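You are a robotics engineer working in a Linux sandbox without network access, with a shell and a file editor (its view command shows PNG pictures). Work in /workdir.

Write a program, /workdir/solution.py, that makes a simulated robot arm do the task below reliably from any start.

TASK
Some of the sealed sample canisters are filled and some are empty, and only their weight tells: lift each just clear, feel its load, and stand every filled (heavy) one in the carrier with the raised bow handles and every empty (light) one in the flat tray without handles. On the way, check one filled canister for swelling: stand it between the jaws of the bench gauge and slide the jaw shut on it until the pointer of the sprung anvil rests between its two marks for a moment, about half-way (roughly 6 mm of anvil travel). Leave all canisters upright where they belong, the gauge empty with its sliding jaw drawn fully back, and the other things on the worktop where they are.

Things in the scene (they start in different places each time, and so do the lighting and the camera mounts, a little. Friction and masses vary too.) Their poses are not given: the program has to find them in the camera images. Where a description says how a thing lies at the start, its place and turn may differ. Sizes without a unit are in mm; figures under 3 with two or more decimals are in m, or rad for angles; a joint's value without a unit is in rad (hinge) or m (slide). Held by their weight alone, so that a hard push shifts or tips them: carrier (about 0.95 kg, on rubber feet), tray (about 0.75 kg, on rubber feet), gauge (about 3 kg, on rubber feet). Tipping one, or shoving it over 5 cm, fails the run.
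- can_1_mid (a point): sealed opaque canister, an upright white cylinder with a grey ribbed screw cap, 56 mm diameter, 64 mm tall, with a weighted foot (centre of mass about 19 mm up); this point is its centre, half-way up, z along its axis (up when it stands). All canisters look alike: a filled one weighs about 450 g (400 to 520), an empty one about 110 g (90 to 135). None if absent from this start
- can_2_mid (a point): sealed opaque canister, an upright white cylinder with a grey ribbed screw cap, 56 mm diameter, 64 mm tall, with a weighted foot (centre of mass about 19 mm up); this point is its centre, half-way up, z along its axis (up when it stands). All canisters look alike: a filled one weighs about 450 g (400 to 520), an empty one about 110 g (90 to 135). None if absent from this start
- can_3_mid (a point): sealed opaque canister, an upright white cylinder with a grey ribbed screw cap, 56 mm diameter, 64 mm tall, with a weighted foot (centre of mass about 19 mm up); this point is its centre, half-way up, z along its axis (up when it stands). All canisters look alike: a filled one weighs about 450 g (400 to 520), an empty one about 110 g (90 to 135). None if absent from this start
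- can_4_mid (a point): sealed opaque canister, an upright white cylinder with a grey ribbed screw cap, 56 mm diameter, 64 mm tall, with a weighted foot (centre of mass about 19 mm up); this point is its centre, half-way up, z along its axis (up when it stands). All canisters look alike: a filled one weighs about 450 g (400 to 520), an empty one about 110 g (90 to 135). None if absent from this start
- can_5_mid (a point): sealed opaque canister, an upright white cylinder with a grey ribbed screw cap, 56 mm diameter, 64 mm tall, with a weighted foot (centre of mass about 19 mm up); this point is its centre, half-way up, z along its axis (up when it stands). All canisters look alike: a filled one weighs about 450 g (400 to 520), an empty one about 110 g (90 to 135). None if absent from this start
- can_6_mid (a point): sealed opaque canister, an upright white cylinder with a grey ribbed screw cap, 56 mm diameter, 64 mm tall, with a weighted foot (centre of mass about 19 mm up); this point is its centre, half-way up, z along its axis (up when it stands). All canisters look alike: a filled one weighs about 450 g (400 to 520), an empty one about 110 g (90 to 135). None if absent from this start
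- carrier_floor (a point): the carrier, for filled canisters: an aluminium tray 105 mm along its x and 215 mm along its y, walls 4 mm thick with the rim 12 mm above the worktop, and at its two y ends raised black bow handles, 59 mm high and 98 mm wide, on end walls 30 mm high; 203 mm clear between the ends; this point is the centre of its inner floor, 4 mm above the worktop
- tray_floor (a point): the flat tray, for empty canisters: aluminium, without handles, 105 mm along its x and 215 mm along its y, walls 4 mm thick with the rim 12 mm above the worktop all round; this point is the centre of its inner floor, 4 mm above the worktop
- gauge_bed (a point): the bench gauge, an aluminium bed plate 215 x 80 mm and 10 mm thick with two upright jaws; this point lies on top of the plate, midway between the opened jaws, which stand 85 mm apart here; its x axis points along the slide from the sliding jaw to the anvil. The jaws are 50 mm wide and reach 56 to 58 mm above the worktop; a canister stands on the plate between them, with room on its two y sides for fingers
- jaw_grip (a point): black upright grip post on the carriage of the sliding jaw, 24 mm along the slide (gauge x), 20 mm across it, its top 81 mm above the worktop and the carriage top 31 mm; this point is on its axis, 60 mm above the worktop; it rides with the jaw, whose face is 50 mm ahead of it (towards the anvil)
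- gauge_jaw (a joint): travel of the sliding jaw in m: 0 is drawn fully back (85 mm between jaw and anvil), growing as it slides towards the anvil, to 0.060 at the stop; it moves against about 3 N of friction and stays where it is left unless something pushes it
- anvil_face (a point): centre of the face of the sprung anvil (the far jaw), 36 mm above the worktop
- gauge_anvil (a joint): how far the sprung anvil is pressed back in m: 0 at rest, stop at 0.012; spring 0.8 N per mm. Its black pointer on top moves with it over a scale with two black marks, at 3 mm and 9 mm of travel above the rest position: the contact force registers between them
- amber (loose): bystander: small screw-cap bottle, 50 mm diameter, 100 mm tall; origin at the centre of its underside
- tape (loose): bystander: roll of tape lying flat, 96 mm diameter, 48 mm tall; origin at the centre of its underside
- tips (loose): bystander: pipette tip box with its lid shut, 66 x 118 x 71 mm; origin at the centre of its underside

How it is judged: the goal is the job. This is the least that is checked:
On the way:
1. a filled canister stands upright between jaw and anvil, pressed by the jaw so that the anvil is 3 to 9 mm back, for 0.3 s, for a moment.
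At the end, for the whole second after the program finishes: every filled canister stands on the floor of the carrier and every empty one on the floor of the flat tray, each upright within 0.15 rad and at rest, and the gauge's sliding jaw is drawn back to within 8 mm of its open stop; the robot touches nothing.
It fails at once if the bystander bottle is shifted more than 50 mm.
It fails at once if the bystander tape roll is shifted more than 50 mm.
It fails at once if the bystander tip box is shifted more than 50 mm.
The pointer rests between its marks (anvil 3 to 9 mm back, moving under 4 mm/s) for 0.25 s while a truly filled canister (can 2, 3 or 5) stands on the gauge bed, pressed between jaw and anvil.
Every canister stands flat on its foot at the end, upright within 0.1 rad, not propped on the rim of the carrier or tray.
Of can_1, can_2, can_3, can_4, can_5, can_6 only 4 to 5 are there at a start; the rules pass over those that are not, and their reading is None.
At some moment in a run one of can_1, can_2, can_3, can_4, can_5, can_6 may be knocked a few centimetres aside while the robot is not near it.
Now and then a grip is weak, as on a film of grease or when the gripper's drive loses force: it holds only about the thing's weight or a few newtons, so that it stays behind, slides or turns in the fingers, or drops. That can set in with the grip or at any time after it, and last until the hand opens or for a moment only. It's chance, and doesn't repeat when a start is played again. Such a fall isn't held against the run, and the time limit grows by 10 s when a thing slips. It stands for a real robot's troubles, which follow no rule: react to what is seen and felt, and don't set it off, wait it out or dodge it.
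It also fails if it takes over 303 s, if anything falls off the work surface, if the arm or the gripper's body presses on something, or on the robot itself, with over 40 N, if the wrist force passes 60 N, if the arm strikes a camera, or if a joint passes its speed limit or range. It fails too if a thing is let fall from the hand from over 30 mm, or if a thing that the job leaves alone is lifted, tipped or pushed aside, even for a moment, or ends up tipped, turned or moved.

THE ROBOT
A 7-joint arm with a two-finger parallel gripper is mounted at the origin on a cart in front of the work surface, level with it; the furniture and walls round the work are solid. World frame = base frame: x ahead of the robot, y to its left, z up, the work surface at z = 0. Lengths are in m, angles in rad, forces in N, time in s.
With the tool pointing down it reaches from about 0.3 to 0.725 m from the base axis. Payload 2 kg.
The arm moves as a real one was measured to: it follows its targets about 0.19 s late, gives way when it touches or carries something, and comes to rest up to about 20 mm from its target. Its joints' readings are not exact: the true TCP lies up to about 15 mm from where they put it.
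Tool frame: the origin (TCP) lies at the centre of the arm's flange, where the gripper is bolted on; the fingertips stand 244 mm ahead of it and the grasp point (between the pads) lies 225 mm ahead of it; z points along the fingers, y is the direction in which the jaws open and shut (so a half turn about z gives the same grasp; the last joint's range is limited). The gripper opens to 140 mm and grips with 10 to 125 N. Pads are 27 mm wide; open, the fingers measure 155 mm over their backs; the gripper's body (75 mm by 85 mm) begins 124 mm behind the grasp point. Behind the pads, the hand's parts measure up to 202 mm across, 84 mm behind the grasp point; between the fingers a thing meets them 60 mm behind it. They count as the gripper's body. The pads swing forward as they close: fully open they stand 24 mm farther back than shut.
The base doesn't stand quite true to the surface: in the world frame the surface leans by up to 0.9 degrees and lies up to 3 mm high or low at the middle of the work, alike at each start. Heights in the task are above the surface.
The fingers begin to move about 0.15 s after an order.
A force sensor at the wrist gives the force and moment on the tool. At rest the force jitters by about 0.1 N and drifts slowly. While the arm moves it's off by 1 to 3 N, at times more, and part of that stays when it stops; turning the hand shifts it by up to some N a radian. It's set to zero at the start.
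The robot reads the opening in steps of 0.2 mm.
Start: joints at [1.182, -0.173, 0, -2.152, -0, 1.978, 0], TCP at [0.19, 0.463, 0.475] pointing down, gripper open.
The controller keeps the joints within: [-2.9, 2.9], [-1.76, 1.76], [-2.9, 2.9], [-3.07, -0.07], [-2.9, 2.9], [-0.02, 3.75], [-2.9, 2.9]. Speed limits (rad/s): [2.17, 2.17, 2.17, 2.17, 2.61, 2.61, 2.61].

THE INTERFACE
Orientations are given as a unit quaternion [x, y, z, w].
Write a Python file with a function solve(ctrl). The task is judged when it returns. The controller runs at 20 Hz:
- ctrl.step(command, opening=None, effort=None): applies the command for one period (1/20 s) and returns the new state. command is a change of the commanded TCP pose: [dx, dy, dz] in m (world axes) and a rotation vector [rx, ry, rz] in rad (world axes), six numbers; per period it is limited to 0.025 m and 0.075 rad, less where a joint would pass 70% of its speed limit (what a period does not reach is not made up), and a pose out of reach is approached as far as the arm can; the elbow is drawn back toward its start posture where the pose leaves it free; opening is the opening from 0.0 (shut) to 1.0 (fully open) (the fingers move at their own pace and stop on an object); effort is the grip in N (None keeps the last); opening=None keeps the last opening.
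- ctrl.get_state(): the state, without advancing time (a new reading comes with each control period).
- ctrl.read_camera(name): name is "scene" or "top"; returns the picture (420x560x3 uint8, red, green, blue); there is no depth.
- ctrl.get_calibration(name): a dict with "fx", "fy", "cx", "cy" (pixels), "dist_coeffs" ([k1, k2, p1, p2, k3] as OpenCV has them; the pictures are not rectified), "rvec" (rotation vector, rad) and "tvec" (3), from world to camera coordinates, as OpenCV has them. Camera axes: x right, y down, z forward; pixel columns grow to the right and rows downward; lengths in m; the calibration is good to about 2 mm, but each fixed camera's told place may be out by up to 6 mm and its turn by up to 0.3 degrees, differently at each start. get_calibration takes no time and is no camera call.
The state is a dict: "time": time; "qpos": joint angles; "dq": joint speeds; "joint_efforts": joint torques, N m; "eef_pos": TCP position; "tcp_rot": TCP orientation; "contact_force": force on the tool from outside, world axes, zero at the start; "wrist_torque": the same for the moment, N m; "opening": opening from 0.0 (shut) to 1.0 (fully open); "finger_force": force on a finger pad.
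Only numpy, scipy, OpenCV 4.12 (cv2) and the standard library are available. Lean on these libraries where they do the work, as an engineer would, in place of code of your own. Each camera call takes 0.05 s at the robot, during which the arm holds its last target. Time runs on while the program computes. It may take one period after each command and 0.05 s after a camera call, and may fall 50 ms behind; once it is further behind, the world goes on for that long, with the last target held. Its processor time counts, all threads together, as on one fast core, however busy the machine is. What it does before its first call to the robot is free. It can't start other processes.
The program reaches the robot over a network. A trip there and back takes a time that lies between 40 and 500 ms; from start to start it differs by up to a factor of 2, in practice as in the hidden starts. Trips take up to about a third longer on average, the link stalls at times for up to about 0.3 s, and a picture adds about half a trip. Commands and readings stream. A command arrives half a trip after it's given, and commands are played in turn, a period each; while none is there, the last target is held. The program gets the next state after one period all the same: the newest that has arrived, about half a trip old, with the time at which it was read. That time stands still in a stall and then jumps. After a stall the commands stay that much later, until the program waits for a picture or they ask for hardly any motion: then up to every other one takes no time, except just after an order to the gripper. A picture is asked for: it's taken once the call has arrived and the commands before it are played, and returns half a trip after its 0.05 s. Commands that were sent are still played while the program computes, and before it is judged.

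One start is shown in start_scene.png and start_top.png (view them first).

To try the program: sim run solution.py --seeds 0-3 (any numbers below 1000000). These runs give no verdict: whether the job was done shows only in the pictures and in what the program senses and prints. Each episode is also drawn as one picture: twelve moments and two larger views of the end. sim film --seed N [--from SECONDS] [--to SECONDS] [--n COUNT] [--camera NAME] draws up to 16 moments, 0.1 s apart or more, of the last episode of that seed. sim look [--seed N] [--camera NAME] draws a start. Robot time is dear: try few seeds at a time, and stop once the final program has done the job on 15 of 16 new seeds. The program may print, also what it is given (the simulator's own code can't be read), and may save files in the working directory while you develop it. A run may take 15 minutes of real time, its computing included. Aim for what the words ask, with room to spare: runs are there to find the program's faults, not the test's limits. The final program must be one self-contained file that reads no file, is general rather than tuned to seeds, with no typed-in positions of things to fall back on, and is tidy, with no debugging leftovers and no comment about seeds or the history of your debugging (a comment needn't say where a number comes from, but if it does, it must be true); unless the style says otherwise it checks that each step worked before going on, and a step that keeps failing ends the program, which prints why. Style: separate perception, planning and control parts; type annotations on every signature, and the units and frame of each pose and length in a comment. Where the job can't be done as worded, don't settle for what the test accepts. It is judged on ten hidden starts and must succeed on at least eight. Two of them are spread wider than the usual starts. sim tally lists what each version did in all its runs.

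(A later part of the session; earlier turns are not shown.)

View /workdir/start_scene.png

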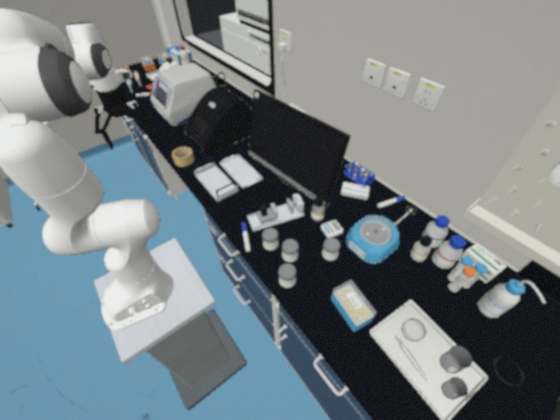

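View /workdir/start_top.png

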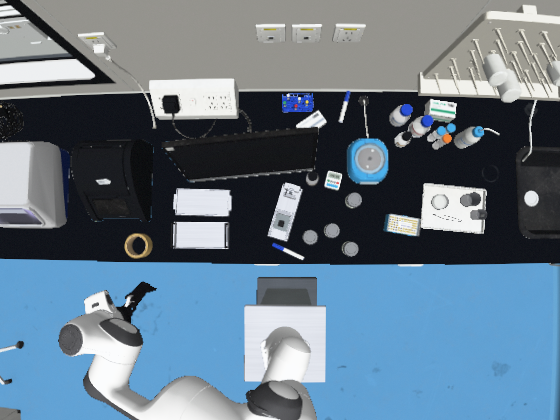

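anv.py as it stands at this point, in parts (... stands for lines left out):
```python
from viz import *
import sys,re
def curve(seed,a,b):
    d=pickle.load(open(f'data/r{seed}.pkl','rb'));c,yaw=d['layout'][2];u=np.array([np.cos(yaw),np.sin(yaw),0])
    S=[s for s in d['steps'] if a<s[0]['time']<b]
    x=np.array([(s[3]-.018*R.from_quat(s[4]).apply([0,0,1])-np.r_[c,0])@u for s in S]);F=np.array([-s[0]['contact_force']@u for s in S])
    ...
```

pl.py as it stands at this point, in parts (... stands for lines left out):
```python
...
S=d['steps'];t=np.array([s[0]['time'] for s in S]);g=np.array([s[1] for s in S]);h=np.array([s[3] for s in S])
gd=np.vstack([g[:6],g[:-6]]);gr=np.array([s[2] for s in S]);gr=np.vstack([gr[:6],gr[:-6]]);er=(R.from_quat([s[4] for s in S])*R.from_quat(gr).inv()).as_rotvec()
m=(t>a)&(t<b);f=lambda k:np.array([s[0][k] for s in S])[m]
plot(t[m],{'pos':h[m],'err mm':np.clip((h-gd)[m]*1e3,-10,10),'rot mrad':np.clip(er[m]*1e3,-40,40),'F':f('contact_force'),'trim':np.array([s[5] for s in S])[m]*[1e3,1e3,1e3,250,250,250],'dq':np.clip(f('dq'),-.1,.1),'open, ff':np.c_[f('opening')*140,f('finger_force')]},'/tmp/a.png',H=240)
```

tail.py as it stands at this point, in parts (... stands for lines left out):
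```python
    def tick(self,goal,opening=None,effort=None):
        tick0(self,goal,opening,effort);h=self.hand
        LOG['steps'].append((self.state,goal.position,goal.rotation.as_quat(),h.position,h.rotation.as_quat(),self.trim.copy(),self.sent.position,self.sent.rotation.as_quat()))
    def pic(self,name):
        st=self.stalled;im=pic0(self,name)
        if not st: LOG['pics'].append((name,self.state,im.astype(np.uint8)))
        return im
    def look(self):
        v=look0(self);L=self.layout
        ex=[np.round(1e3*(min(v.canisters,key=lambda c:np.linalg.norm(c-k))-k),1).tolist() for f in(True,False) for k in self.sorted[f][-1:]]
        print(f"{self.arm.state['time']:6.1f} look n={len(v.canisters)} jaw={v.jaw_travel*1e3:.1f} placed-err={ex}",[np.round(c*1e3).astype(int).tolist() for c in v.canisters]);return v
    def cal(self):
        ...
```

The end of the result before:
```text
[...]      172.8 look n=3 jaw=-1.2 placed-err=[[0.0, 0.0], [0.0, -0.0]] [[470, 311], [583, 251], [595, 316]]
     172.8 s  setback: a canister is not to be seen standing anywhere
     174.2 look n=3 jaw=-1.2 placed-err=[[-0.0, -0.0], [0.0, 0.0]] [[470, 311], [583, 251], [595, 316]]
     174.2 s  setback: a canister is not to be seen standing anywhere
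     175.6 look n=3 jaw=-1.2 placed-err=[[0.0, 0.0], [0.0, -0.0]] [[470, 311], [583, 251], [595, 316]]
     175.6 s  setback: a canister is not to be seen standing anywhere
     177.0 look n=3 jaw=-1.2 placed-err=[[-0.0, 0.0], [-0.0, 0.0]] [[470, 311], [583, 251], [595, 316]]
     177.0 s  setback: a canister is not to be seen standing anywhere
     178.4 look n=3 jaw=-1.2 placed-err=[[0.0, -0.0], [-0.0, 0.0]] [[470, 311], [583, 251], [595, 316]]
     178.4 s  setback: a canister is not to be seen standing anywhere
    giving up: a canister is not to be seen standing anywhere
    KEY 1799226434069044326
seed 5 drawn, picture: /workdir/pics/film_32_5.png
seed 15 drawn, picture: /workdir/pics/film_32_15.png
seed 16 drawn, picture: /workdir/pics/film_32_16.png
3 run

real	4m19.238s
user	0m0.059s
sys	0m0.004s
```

```bash
cd /workdir; cat > vt.py <<'E'
from viz import *
import solution as S
def looks(seed):
    d=pickle.load(open(f'data/r{seed}.pkl','rb'));c=S.Calibration({n:S.Camera.from_calibration(v) for n,v in d['cal'].items()});c._adopt(d['errors'])
    P=d['pics'];out=[(P[i][1]['time'],{'top':P[i][2].astype(np.float32),'scene':P[i+1][2].astype(np.float32)}) for i in range(len(P)-1) if P[i][0]=='top' and P[i+1][0]=='scene']
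    return d,c,out
if __name__=='__main__':
  rows=[]
  for s in(5,15,16):
    d,c,L=looks(s);p=L[-1][1];g=S.PlanGrid(np.array([.33,.12]),.0007,(470,450))
    top=c.camera('top');a=top.plan_view(p['top'],.064,g);b=c.camera('scene').plan_view(p['scene'],.064,g);e=np.clip(128+3*(a-top.plan_view(L[0][1]['top'],.064,g)),0,255)
    sc=S.BENCH_GRID.sample(S.cap_score(top,p['top']),g.to_bench(np.moveaxis(np.indices(g.shape),0,-1)))
    rows.append(np.hstack([a,e,b,np.clip(sc*255,0,255)[...,None].repeat(3,2)]))
  cv2.imwrite('/tmp/a.png',np.vstack(rows)[...,::-1].astype(np.uint8))
E
python3 vt.py; sim film --seed 5 --from 153 --to 157 --n 8
```

View /tmp/a.png

```text
picture: /workdir/pics/part_0_5.png
```

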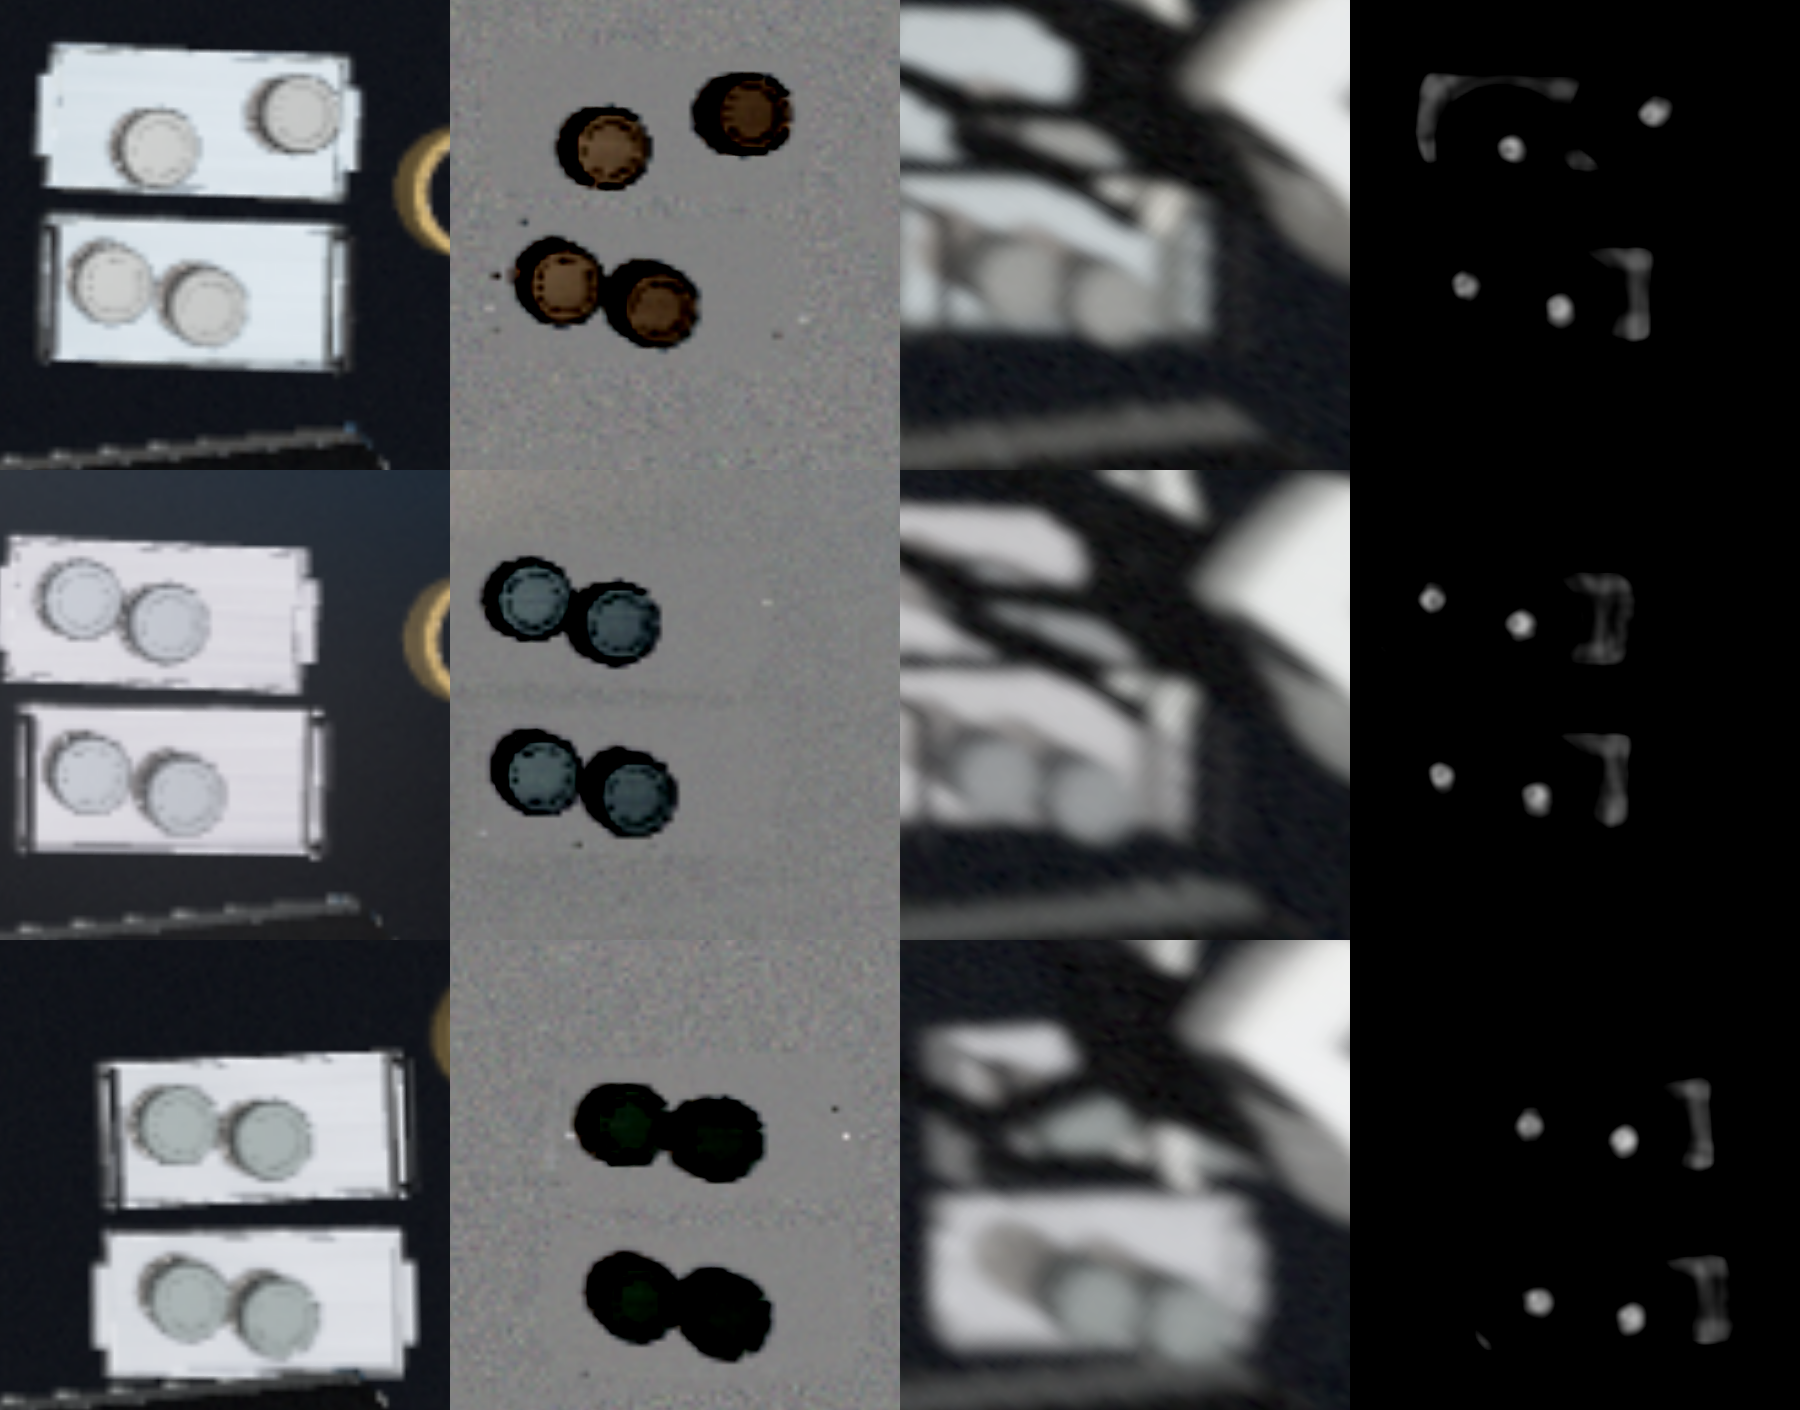

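```bash
cd /workdir; python3 pl.py 5 151 158; cp /tmp/a.png /tmp/b.png; cat > fr.py <<'E'
from viz import *
import sys
Kq=np.diag([40,30,50,25,35,25,10.]);Kx=np.diag([750,750,750,15,15,15.]);Dq=np.diag([4,6,5,5,3,2,1]);Dx=np.diag([37,37,37,2,2,2])
for seed in (5,15,16):
    S=pickle.load(open(f'data/r{seed}.pkl','rb'))['steps'];rows=[]
    for i in range(20,len(S)):
        s=S[i][0];v=s['dq']
        if np.abs(v).max()>.16 or s['finger_force']>1 or abs(s['contact_force'][2])>1.5: continue
        p,r=S[i-4][6:8];J=jac(s['qpos']);e=np.r_[p-s['eef_pos'],(R.from_quat(r)*R.from_quat(s['tcp_rot']).inv()).as_rotvec()]
        tau=Kq@np.linalg.pinv(J)@e+J.T@Kx@e-(Dq+J.T@Dx@J)@v
        rows.append((tau,v,s['joint_efforts'],J[2],np.hypot(*s['eef_pos'][:2])))
    tau,v,ef,Jz,rad=map(np.array,zip(*rows));print(seed)
    for j in range(7):
        m=np.abs(v[:,j])>.015;sg=np.sign(v[m,j]);A=np.c_[sg,sg*(rad[m]-.5),sg*0+1,rad[m]-.5]
        x=np.linalg.lstsq(A,tau[m,j],rcond=None)[0];print(' j',j+1,m.sum(),x.round(2),np.std(A@x-tau[m,j]).round(2))
E
python3 fr.py
```

View /tmp/b.png

View /workdir/pics/part_0_5.png

```text
5
 j 1 446 [ 0.21 -4.42 -0.11  0.19] 0.52
 j 2 480 [ 2.43  8.59 -1.48 -6.64] 1.48
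 j 3 475 [-0.25 -5.75 -0.28  1.04] 0.83
 j 4 385 [2.35 2.89 1.2  3.3 ] 1.09
 j 5 194 [0.49 1.95 0.1  5.13] 0.46
 j 6 518 [ 0.46 -1.47  0.15 -0.8 ] 0.26
 j 7 213 [ 0.52 -0.37  0.07 -1.4 ] 0.15
15
 j 1 456 [0.45 4.53 0.05 6.21] 0.86
 j 2 459 [ 1.84 -6.17 -1.21  6.07] 2.4
 j 3 507 [-0.3  -4.43 -0.06  2.72] 0.96
 j 4 309 [1.91 0.58 1.22 1.04] 1.11
 j 5 312 [0.41 2.05 0.2  4.29] 0.52
 j 6 433 [ 0.47 -1.94  0.18  0.85] 0.26
 j 7 308 [ 0.51  0.23  0.05 -1.11] 0.1
16
 j 1 442 [ 0.18 -3.86 -1.34 -3.17] 0.86
 j 2 481 [ 1.98  1.92 -0.71  1.49] 1.85
 j 3 478 [-0.07  0.46 -1.57  1.39] 1.19
 j 4 348 [2.07 1.99 1.76 2.15] 0.89
 j 5 342 [ 0.5  -1.58  0.16  1.89] 0.45
 j 6 402 [ 0.51 -0.96  0.27 -0.61] 0.22
 j 7 258 [ 0.6  -0.48  0.11 -0.9 ] 0.28
```

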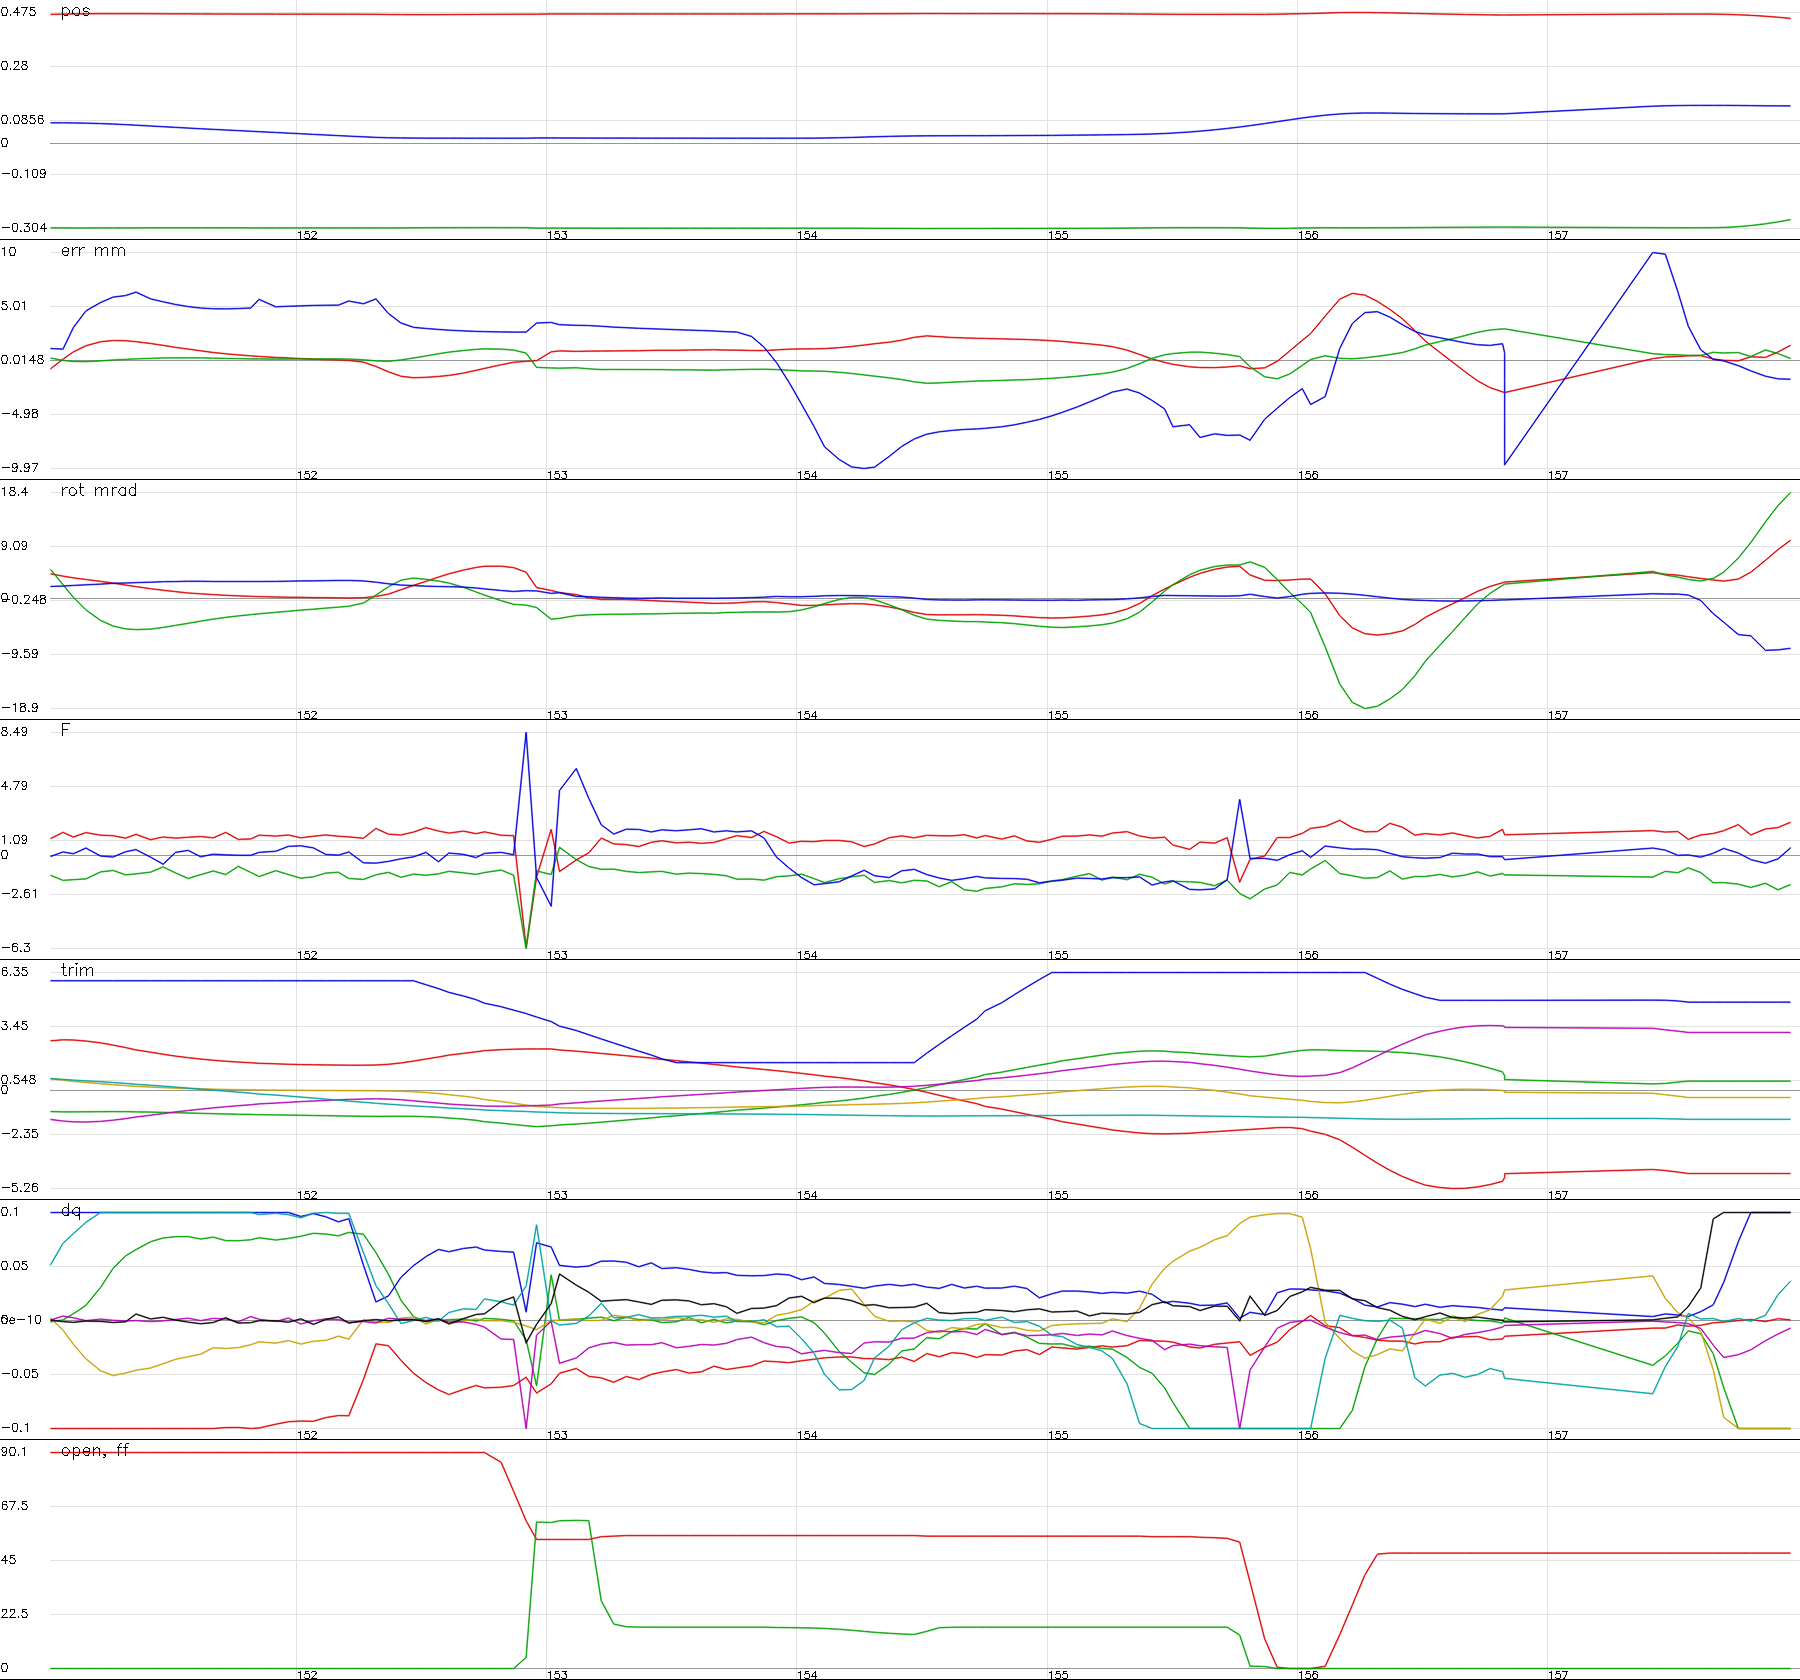

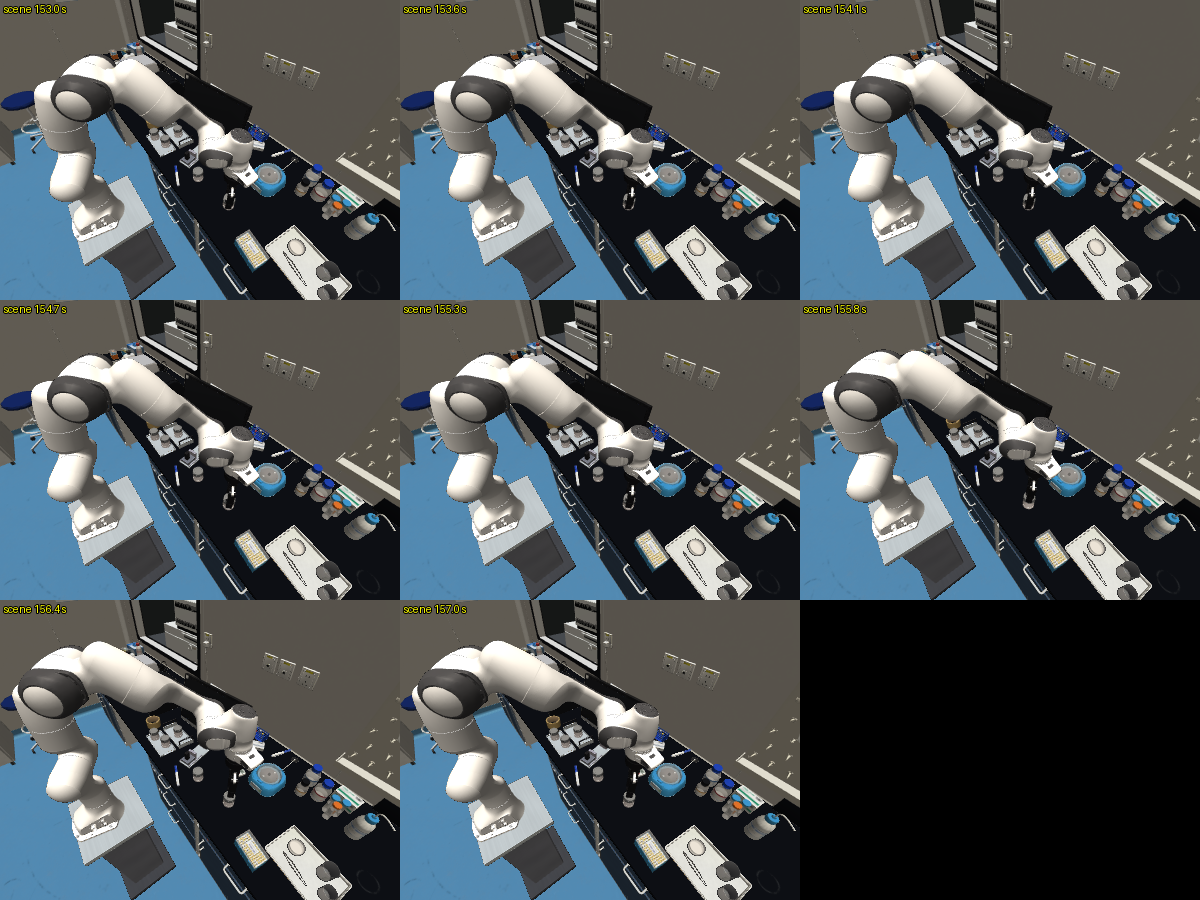

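```bash
cd /workdir; cp solution.py v1.py; python3 - <<'E'
s=open('solution.py').read()
def rep(a,b):
    global s
    assert s.count(a)==1,(s.count(a),a)
    s=s.replace(a,b)
def between(a,b,new):
    global s
    i=s.index(a);j=s.index(b,i);s=s[:i]+new+s[j:]
rep("from scipy.optimize import least_squares, linear_sum_assignment","from scipy.optimize import least_squares")
between("class Calibration:","# ======================================================================================\n# Perception",'''class Calibration:
    """Estimates the errors of the joint readings, the bench's level and the top camera's mount,
    so that camera and arm agree on the bench frame."""

    # Expected size of each error: joint offsets (rad); bench lean about x and y (rad) and
    # height (m); shift (m) and turn (rad) of the camera.
    PRIOR = np.array([0.008] * 7 + [0.009, 0.009, 0.003] + [0.003] * 3 + [0.0025] * 3)
    PIVOT = np.array([0.5, 0.0, 0.0])         # middle of the work, m, base frame
    PIXEL_NOISE, TOUCH_NOISE = 0.4, 0.0008    # px, m

    def __init__(self, told: Camera) -> None:
        self.told = told
        self.sightings: list[tuple[Array, Array]] = []   # joints, pixel of the fingertips
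        self.touches: list[tuple[Array, float]] = []     # joints, height touched (m)
        self._adopt(np.zeros(len(self.PRIOR)))

    def _adopt(self, errors: Array) -> None:
        self.errors = errors
        self.level = Rotation.from_rotvec([errors[7], errors[8], 0]).as_matrix()
        turn = self.level @ Rotation.from_rotvec(errors[13:]).as_matrix()
        self.camera = Camera(self.told.matrix, self.told.distortion, self.told.rotation @ turn.T,
                             self._to_bench(self.told.centre + errors[10:13]))

    def _to_bench(self, point: Array) -> Array:
        """A point (m) from the base frame to the bench frame."""
        return self.level @ (point - self.PIVOT) + self.PIVOT + self.errors[9] * UP

    def hand(self, joints: Array) -> Pose:
        """True pose of the hand for a joint reading."""
        flange = joint_frames(joints + self.errors[:7])[-1]
        return Pose(self._to_bench(flange[:3, 3] + TIP_AHEAD * flange[:3, 2]),
                    Rotation.from_matrix(self.level @ flange[:3, :3]))

    def misfit(self) -> Array:
        """Residuals of all observations, in multiples of their noise."""
        seen = [(self.camera.project(self.hand(joints).position) - pixel) / self.PIXEL_NOISE
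                for joints, pixel in self.sightings]
        felt = [(self.hand(joints).position[2] - z) / self.TOUCH_NOISE for joints, z in self.touches]
        return np.concatenate(seen + [felt])

    def solve(self) -> None:
        """Fit the errors to all observations so far."""
        def residuals(scaled: Array) -> Array:
            self._adopt(scaled * self.PRIOR)
            return np.concatenate([self.misfit(), scaled])

        fit = least_squares(residuals, self.errors / self.PRIOR, loss="soft_l1", f_scale=2.5, max_nfev=8)
        self._adopt(fit.x * self.PRIOR)


''')
between("def score_peaks","def refine_cap","")
between("def find_canisters","# ======================================================================================\n# Planning","")
rep("def find_fingertips(",'''def changed_mask(camera: Camera, image: Array, first: Array, z: float) -> Array:
    """Bench-grid mask, true to scale at height z (m), of what differs from the first picture."""
    difference = cv2.blur(camera.plan_view(image - first, z), (3, 3))
    return np.abs(difference).max(axis=2) > 9


def find_canisters(camera: Camera, image: Array, first: Array) -> list[Array]:
    """Axes (xy, m, bench frame) of all standing canisters. On bright metal a cap's rim is faint,
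    so having appeared since the first picture counts as evidence too."""
    arrived = disc_mean(changed_mask(camera, image, first, CAN_HEIGHT).astype(np.float32), CAN_RADIUS)
    score = cap_score(camera, image)
    score += 0.3 * arrived * (score > 0)
    peaks = BENCH_GRID.to_bench(np.argwhere((score > 0.62) & (score == cv2.dilate(score, disc(22)))))
    return [refine_cap(camera, image, xy) for xy in peaks if REACH[0] < np.linalg.norm(xy) < REACH[1]]


def find_fingertips(''')
rep("REACH = (0.30, 0.76)  ","REACH = (0.32, 0.76)  ")
rep("[1.1, 1.1, 1.1, 1.3, 0.5, 0.35, 0.38]","[1.1, 1.5, 1.1, 1.6, 0.4, 0.38, 0.40]")
rep('''    places = np.array([[0.007, 0.0], [-0.007, -0.063], [-0.007, 0.063]])   # m, tray frame
''','')
rep("local[:, None] - places","local[:, None] - TRAY_PLACES")
rep("HAND_DOWN = ","TRAY_PLACES = np.array([[0.007, 0.0], [-0.007, -0.063], [-0.007, 0.063]])   # m, tray frame\nHAND_DOWN = ")
rep('''            self.picture("top")
''','''            self.picture()
''')
rep('''    def picture(self, name: str) -> Array:
        """A picture from the named camera, taken once all commands so far are played."""
        image = self.ctrl.read_camera(name)''','''    def picture(self) -> Array:
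        """A picture from the top camera, taken once all commands so far are played."""
        image = self.ctrl.read_camera("top")''')
rep('''        self.stalled |= self.repeats >= 2
''','''        self.stalled |= self.repeats >= 2
        self._stop_at_a_bump()

    def _stop_at_a_bump(self) -> None:
        """Give way, once, when the force gets higher than any step of the job needs."""
        force = np.linalg.norm(self.force(3))
        if force < self.BUMP_FORCE / 2:
            self.bumped = False
        elif force > self.BUMP_FORCE and not self.bumped:
            self.bumped = True
            self.trim[:] = 0
            self.hold_here()
            raise StepFailed("the hand bumped into something")
''')
rep('''        self.repeats = 0               #''','''        self.bumped = False
        self.repeats = 0               #''')
rep('''    FRICTION = np''','''    BUMP_FORCE = 22.0                                                # N
    FRICTION = np''')
rep('''    def set_opening(''','''    def hold_still(self) -> None:
        """Stop trimming the position while the hand holds a thing that stands on the bench."""
        self.constrain(*np.eye(3))

    def set_opening(''')
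i=s.index("GRIP_FORCE = 60.0");j=s.index("    def check_swelling")
s=s[:i]+'''GRIP_FORCE = 60.0                           # N
EMPTY_BELOW, FILLED_ABOVE = 2.2, 3.0        # N; empties weigh up to 1.3, filled ones from 3.9
ANVIL_SPRING = 800.0                        # N / m
ANVIL_TARGET = 0.006                        # m
JAW_AT_CONTACT = JAW_GAP - 2 * CAN_RADIUS   # jaw travel at which a canister meets the anvil, m
POST_GRIP_HEIGHT = 0.045                    # of the hand origin while it holds the post, m
LOOKOUT = np.array([0.30, 0.0])             # where the arm hides none of the bench, m, bench frame
TIME_LIMIT = 303.0                          # s
MAX_SETBACKS = 8


@dataclass(frozen=True)
class View:
    """What one look at the bench showed."""
    canisters: list[Array]   # xy, m, bench frame
    clutter: Array           # bench-grid mask
    jaw_travel: float        # m


def is_filled(weight: float) -> bool:
    """Whether a load (N) is that of a filled canister; fails if it fits neither kind."""
    if weight < 0.2 or EMPTY_BELOW < weight < FILLED_ABOVE:
        raise StepFailed(f"a load of {weight:.1f} N fits neither a filled nor an empty canister")
    return weight >= FILLED_ABOVE


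class Job:
    """Calibrates, then repeats: look, take a canister, weigh it and put it where it belongs."""

    def __init__(self, ctrl: Any) -> None:
        self.calibration = Calibration(Camera.from_calibration(ctrl.get_calibration("top")))
        self.arm = Arm(ctrl, self.calibration)
        self.first = (self.arm.picture() + self.arm.picture()) / 2   # the bench as it was found
        self.layout = self.find_layout()
        self.count = len(find_canisters(self.camera, self.first, self.first))
        self.sorted: list[Array] = []   # where canisters were stood for good; xy, m, bench frame
        self.gauged = False             # a filled canister has been checked
        self.gauge_loaded = False       # a filled canister has been stood in the gauge

    @property
    def camera(self) -> Camera:
        return self.calibration.camera

    def report(self, message: str) -> None:
        print(f"{self.arm.state['time']:6.1f} s  {message}")

    def run(self) -> None:
        self.calibrate()
        setbacks = 0
        while True:
            try:
                if self.next_step():
                    return
            except StepFailed as failure:
                setbacks += 1
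                self.report(f"setback: {failure}")
                self.withdraw()
                if setbacks == MAX_SETBACKS:
                    raise

    def next_step(self) -> bool:
        """Look and do the next thing that is due; True if the job is done."""
        view = self.look()
        loose = self.unsorted(view.canisters)
        self.gauge_loaded &= any(self.layout.in_gauge(xy) for xy in loose)
        if self.gauge_loaded and not self.gauged:
            self.check_swelling(view.jaw_travel)
        elif view.jaw_travel > 0.004:
            self.draw_jaw_back(view.jaw_travel, self.grip_post(view.jaw_travel))
            self.withdraw()
        elif loose:
            picks = [plan_pick(self.layout, view.clutter, xy, [o for o in view.canisters if o is not xy])
                     for xy in loose]
            pick = max(picks, key=lambda grasp: (grasp.floor, grasp.clearance))
            self.sort_one(pick, [xy for xy in view.canisters if xy is not pick.xy])
        elif len(view.canisters) < self.count:
            raise StepFailed("a canister is not to be seen standing anywhere")
        elif not self.gauged:
            raise StepFailed("there was no filled canister to check in the gauge")
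        else:
            return True
        return False

    # ---- looking

    def find_layout(self) -> Layout:
        return Layout(*find_trays(self.camera, self.first), find_gauge(self.camera, self.first),
                      find_monitor_edge(self.camera, self.first))

    def look(self) -> View:
        """Draw the hand back, out of the camera's way, and look at the bench."""
        self.travel(LOOKOUT, -np.pi / 2)
        self.arm.wait(0.2)
        image = self.arm.picture()
        return View(find_canisters(self.camera, image, self.first), clutter_map(self.camera, image),
                    find_post(self.camera, image, self.layout.gauge)[0])

    def unsorted(self, canisters: list[Array]) -> list[Array]:
        """The canisters that do not stand where they were put for good. One that was knocked
        within its tray may lean on the rim, so it is stood afresh if there is time for that."""
        drift = 0.009 if self.arm.state["time"] < TIME_LIMIT - 45 else 0.08
        loose, still_sorted = list(canisters), []
        for place in self.sorted:
            tray = self.layout.tray_under(place)
            near = [xy for xy in loose if np.linalg.norm(xy - place) < drift
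                    and tray.covers(xy, TRAY_CLEAR_HALF - CAN_RADIUS + 0.003)]
            if near:
                still_sorted.append(min(near, key=lambda xy: np.linalg.norm(xy - place)))
                loose = [xy for xy in loose if xy is not still_sorted[-1]]
        self.sorted = still_sorted
        return loose

    # ---- calibrating

    def calibrate(self) -> None:
        """Show the fingertips to the camera and touch the bench, across the whole work area."""
        canisters = sorted(find_canisters(self.camera, self.first, self.first), key=lambda xy: xy[1])
        if not canisters:
            raise StepFailed("no canister is to be seen")
        self.arm.set_opening(0.0, 20.0)
        near, far = sorted((self.layout.carrier, self.layout.tray), key=lambda tray: tray.centre[0])
        self.sight(at_height(near.to_bench([0, 0.04]), TRAY_FLOOR), -np.pi / 2)
        self.sight(at_height(far.to_bench([-0.01, -0.04]), TRAY_FLOOR), -np.pi / 2)
        self.touch(near.centre, TRAY_FLOOR)
        self.sight(at_height(self.layout.gauge.to_bench([0.015, 0]), PLATE_TOP), -np.pi / 4)
        self.sight(at_height(canisters[-1], CAN_HEIGHT), -np.pi / 4)
        self.sight(at_height(canisters[0], CAN_HEIGHT), -np.pi / 4)
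        if len(self.calibration.sightings) < 3:
            raise StepFailed("the fingertips are not seen well enough to calibrate")
        self.touch(plan_touch_spot(clutter_map(self.camera, self.first), np.mean(canisters, axis=0)), 0.0)
        self.layout = self.find_layout()
        self.report(f"calibrated; {self.count} canisters")

    def sight(self, backdrop: Array, yaw: float) -> None:
        """Hold the shut fingertips between the camera and a bright spot (m, bench frame)."""
        position = self.camera.along_ray(backdrop, TRAVEL_HEIGHT - 0.01)
        ray = position - self.camera.centre
        self.arm.move(pointing_down(position, yaw, 0.5 + np.arctan2(ray[0], -ray[2])))
        self.arm.settle(0.004)
        image = self.arm.picture()
        self.arm.wait(0.05)
        pixel = find_fingertips(self.camera, image, self.first, self.arm.hand)
        if pixel is not None:
            self.calibration.sightings.append((self.arm.joints, pixel))
            self.calibration.solve()
            self.arm.hold_here()

    def touch(self, xy: Array, z: float) -> None:
        """Touch a surface of known height z with the shut fingertips; m, bench frame. A touch that
        comes far too high has met a stray canister and is not used."""
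        self.travel(xy, -np.pi / 2)
        self.arm.move(pointing_down(at_height(xy, CAN_HEIGHT + 0.02), -np.pi / 2), 0.2)
        self.arm.settle(0.004)
        if not self.feel_way_down(z, 0.022, 0.03, 2.5):
            raise StepFailed("the fingertips do not find the bench")
        self.arm.wait(0.15)
        if self.arm.hand.position[2] < z + 0.03:
            self.calibration.touches.append((self.arm.joints, z))
            self.calibration.solve()
        self.arm.hold_here()
        self.rise()

    # ---- moving about

    def rise(self, watch: Callable[[], None] | None = None) -> None:
        """Go straight up to the travel height."""
        self.arm.unconstrain()
        goal = self.arm.goal
        self.arm.move(Pose(at_height(goal.position[:2], TRAVEL_HEIGHT), goal.rotation), 0.13, watch)

    def travel(self, xy: Array, yaw: float, watch: Callable[[], None] | None = None) -> None:
        """Go to xy (m, bench frame) at the travel height, pointing down."""
        self.arm.move(pointing_down(at_height(xy, TRAVEL_HEIGHT), yaw), watch=watch)

    def withdraw(self) -> None:
        """Let go and rise."""
        self.arm.set_opening(max(self.arm.opening + 0.012, 0.045))
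        self.arm.await_fingers()
        self.rise()

    def feel_way_down(self, z: float, before: float, beyond: float, limit: float) -> bool:
        """Lower the hand until the force rises by the limit (N), which is expected at height z:
        slowly from some way before it to some way beyond (m). Returns whether it touched."""
        arm = self.arm
        if arm.push(-UP, max(arm.goal.position[2] - z - before, 0), 0.05, limit + 1, arm.force(5)):
            return True
        return arm.push(-UP, before + beyond, 0.02, limit, arm.force(5))

    def lower_round(self, xy: Array, yaw: float, top: float, z: float) -> None:
        """Lower the open fingers round a thing at xy whose top is at a height, until the hand is
        at height z; m, bench frame."""
        self.travel(xy, yaw)
        self.arm.move(pointing_down(at_height(xy, top + 0.014), yaw), 0.12)
        self.arm.settle(0.003)
        if self.arm.push(-UP, top + 0.014 - z, 0.045, 3.5, self.arm.force(4)):
            raise StepFailed("the fingers met something on their way down")
        self.arm.settle()

    def close_on(self, width: float) -> Array:
        """Grip a thing of the width (m). Returns the force reading just before; N, bench axes."""
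        self.arm.set_opening(0.0, GRIP_FORCE)
        self.arm.wait(0.1)
        unloaded = self.arm.force(7)
        self.arm.hold_still()
        self.arm.await_fingers()
        if abs(self.arm.opening - width) > 0.004:
            raise StepFailed(f"the fingers closed to {self.arm.opening * 1000:.0f} mm, not {width * 1000:.0f} mm")
        self.check_firm()
        return unloaded

    def check_firm(self) -> None:
        if self.arm.state["finger_force"] < GRIP_FORCE / 2:
            raise StepFailed("the grip is weak")

    # ---- handling canisters

    def holding(self) -> bool:
        return self.arm.opening > 2 * CAN_RADIUS - 0.008

    def check_held(self) -> None:
        if not self.holding():
            raise StepFailed("the canister has slipped out of the fingers")

    def sort_one(self, pick: Grasp, others: list[Array]) -> None:
        """Take one canister to its tray, or to the gauge if it is the first filled one. The others
        stand at xy (m, bench frame). If a step fails, it is put back where it stood."""
        self.arm.set_opening(pick.opening)
        self.lower_round(pick.xy, pick.yaw, pick.floor + CAN_HEIGHT, pick.floor + GRIP_HEIGHT)
        unloaded = self.close_on(2 * CAN_RADIUS)[2]
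        self.report(f"gripped {np.round((self.arm.hand.position - at_height(pick.xy, pick.floor + GRIP_HEIGHT)) * 1000, 1)} yaw {pick.yaw:.2f} clear {pick.clearance:.3f}")
        try:
            weight = self.weigh(unloaded)
            filled = is_filled(weight)
            for_gauge = filled and not self.gauged
            place = (plan_gauge_grasp(self.layout, self.layout.gauge.centre) if for_gauge
                     else self.find_slot(self.layout.home_of(filled), pick, others))
            self.carry_over(place)
            loaded = self.arm.force(6)[2]
            if self.land(place) > CAN_HEIGHT - GRIP_HEIGHT - 0.007:
                raise StepFailed("something is in the way of the canister")
        except StepFailed:
            if self.holding():
                self.put_back(pick)
            raise
        self.arm.set_opening(place.opening)
        self.arm.await_fingers()
        shed = self.arm.force(3)[2] - loaded
        self.report(f"released {shed:.2f}")
        self.rise()
        if is_filled(shed) != filled:
            raise StepFailed("the load shed on letting go does not fit the weighing")
        self.report(f"{weight:.1f} N: stood in the {'gauge' if for_gauge else 'carrier' if filled else 'flat tray'}")
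        if for_gauge:
            self.gauge_loaded = True
            self.check_swelling(0.0)
        else:
            self.sorted.append(place.xy)

    def weigh(self, unloaded: float) -> float:
        """Lift the gripped canister just clear and return its weight (N), given the upward force
        reading (N) of the empty hand. A slipping grip carries only part of the weight, so it is
        felt again at the travel height, where the canister cannot be standing on the bench."""
        arm = self.arm
        arm.unconstrain()
        arm.move(Pose(arm.goal.position + 0.02 * UP, arm.goal.rotation), 0.06)
        arm.wait(0.8)
        just_clear = unloaded - arm.force(8)[2]
        self.check_held()
        self.check_firm()
        self.rise(self.check_held)
        arm.wait(0.6)
        self.check_held()
        aloft = unloaded - arm.force(6)[2]
        self.report(f"weights {just_clear:.2f} {aloft:.2f}")
        if is_filled(just_clear) != is_filled(aloft):
            raise StepFailed("the canister's load changed as it was raised")
        return (just_clear + aloft) / 2

    def find_slot(self, tray: Fixture, pick: Grasp, others: list[Array]) -> Grasp:
        """A free place in a tray for the canister just picked. The tray is looked at afresh,
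        unless the arm is over the trays or the gauge and hides it."""
        if pick.floor == 0 and np.linalg.norm(pick.xy - tray.centre) > 0.3:
            others = find_canisters(self.camera, self.arm.picture(), self.first)
        slot = plan_slot(self.layout, tray, others)
        if slot.clearance < 0.001 and self.sorted:
            self.sorted.pop(int(np.argmin(np.linalg.norm(self.sorted - slot.xy, axis=1))))
            raise StepFailed("there is no room in the tray until a canister in it is moved")
        return slot

    def carry_over(self, place: Grasp) -> None:
        """Bring the held canister over its place, with its foot just above the other canisters."""
        self.travel(place.xy, place.yaw, self.check_held)
        hover = at_height(place.xy, place.floor + GRIP_HEIGHT + CAN_HEIGHT + 0.012)
        self.arm.move(pointing_down(hover, place.yaw), 0.12, self.check_held)
        self.arm.settle()
        self.check_held()

    def land(self, place: Grasp) -> float:
        """Lower the held canister until it stands. Returns how much higher than expected (m) it did."""
        expected = place.floor + GRIP_HEIGHT
        touched = self.feel_way_down(expected, 0.012, GRIP_HEIGHT + 0.012, 2.2)
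        self.check_held()
        if not touched:
            raise StepFailed("the canister does not land")
        self.arm.hold_still()
        self.report(f"landed {np.round((self.arm.hand.position - at_height(place.xy, expected)) * 1000, 1)} clear {place.clearance:.4f} yaw {place.yaw:.2f} xy {place.xy.round(4)}")
        return self.arm.hand.position[2] - expected

    def put_back(self, pick: Grasp) -> None:
        """Stand the held canister where it was taken from."""
        if np.linalg.norm(self.arm.goal.position[:2] - pick.xy) > 0.01:
            self.rise()
            self.carry_over(pick)
        self.land(pick)

    # ---- working the gauge

'''+s[j:]
rep('''        unloaded = self.close_on(POST_WIDTH)
        arm.constrain(UP, *at_height(gauge.axes.T, 0))
        return unloaded
''','''        return self.close_on(POST_WIDTH)
''')
rep('''    def in_gauge(''','''    def tray_under(self, xy: Array) -> Fixture | None:
        """The tray that a point (m, bench frame) is over, if any."""
        return next((tray for tray in (self.carrier, self.tray) if tray.covers(xy, TRAY_HALF)), None)

    def in_gauge(''')
rep('''    tray = next((t for t in (layout.carrier, layout.tray) if t.covers(xy, TRAY_HALF)), None)
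''','''    tray = layout.tray_under(xy)
''')
open('solution.py','w').write(s)
t=open('tail.py').read()
t=t.replace("def pic(self,name):","def pic(self):").replace("pic0(self,name)","pic0(self)").replace("append((name,","append(('top',").replace(",c.ties","").replace("for f in(True,False) for k in self.sorted[f][-1:]]","for k in self.sorted[-1:]]+[('gauge',np.round(1e3*L.gauge.to_local(c),1).tolist()) for c in v.canisters if L.in_gauge(c)]")
open('tail.py','w').write(t)
E
cat > tc.py <<'E'
from viz import *
import solution as S,sys
for seed in map(int,sys.argv[1:]):
    d=pickle.load(open(f'data/r{seed}.pkl','rb'));c=S.Calibration(S.Camera.from_calibration(d['cal']['top']));c._adopt(d['errors'][:16]);cam=c.camera
    P=[(p[1]['time'],p[2].astype(np.float32)) for p in d['pics'] if p[0]=='top'];first=P[0][1]
    for t,im in P:
        if t<31 and t>0.3: continue
        sc=S.cap_score(cam,im);sc+=.3*S.disc_mean(S.changed_mask(cam,im,first,.064).astype(np.float32),.028)*(sc>0)
        pk=np.argwhere((sc>.4)&(sc==cv2.dilate(sc,S.disc(22))));xy=S.BENCH_GRID.to_bench(pk);ok=(np.linalg.norm(xy,axis=1)>.32)&(np.linalg.norm(xy,axis=1)<.76)
        print(seed,round(t),sorted([round(float(sc[tuple(p)]),2) for p in pk[ok]])[::-1])
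E
python3 tc.py 1 5 15 16
```

```text
1 0 [0.94, 0.91, 0.91, 0.9]
1 44 [1.2, 0.91, 0.91, 0.9, 0.56]
1 69 [1.19, 1.13, 0.91, 0.91, 0.56]
1 94 [1.03, 1.03, 0.91, 0.91, 0.56]
1 131 [1.03, 1.03, 0.91, 0.66, 0.61, 0.59, 0.55, 0.52]
1 161 [1.14, 1.04, 1.03, 0.91, 0.57, 0.41]
1 187 [1.14, 1.1, 1.03, 1.02, 0.57, 0.41]
5 0 [0.83, 0.8, 0.8, 0.78, 0.76]
5 31 [0.83, 0.8, 0.79, 0.78, 0.76]
5 46 [0.83, 0.81, 0.8, 0.78, 0.76]
5 67 [0.97, 0.83, 0.8, 0.8, 0.78]
5 88 [0.96, 0.92, 0.84, 0.8, 0.78]
5 147 [0.96, 0.96, 0.92, 0.84, 0.8]
5 180 [0.96, 0.96, 0.92, 0.83, 0.82]
15 0 [0.82, 0.81, 0.78, 0.73]
15 31 [0.82, 0.81, 0.78, 0.73]
15 45 [0.92, 0.82, 0.8, 0.78]
15 66 [1.01, 0.93, 0.82, 0.81]
15 143 [1.02, 0.99, 0.93, 0.92]
15 165 [1.02, 0.98, 0.93, 0.89]
16 0 [0.93, 0.92, 0.88, 0.84]
16 31 [0.92, 0.91, 0.88, 0.84]
16 69 [0.99, 0.92, 0.91, 0.83, 0.55]
16 125 [1.08, 0.99, 0.92, 0.91, 0.54]
16 145 [1.07, 0.99, 0.91, 0.88, 0.54]
16 169 [1.07, 0.99, 0.97, 0.88, 0.54]
16 170 [1.08, 0.99, 0.97, 0.88, 0.54]
16 171 [1.08, 0.99, 0.97, 0.88, 0.54]
16 173 [1.07, 0.99, 0.97, 0.88, 0.54]
16 174 [1.07, 0.99, 0.97, 0.88, 0.54]
16 176 [1.07, 0.99, 0.97, 0.88, 0.53]
16 177 [1.07, 0.99, 0.97, 0.88, 0.54]
16 178 [1.07, 0.99, 0.97, 0.88, 0.54, 0.4]
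```

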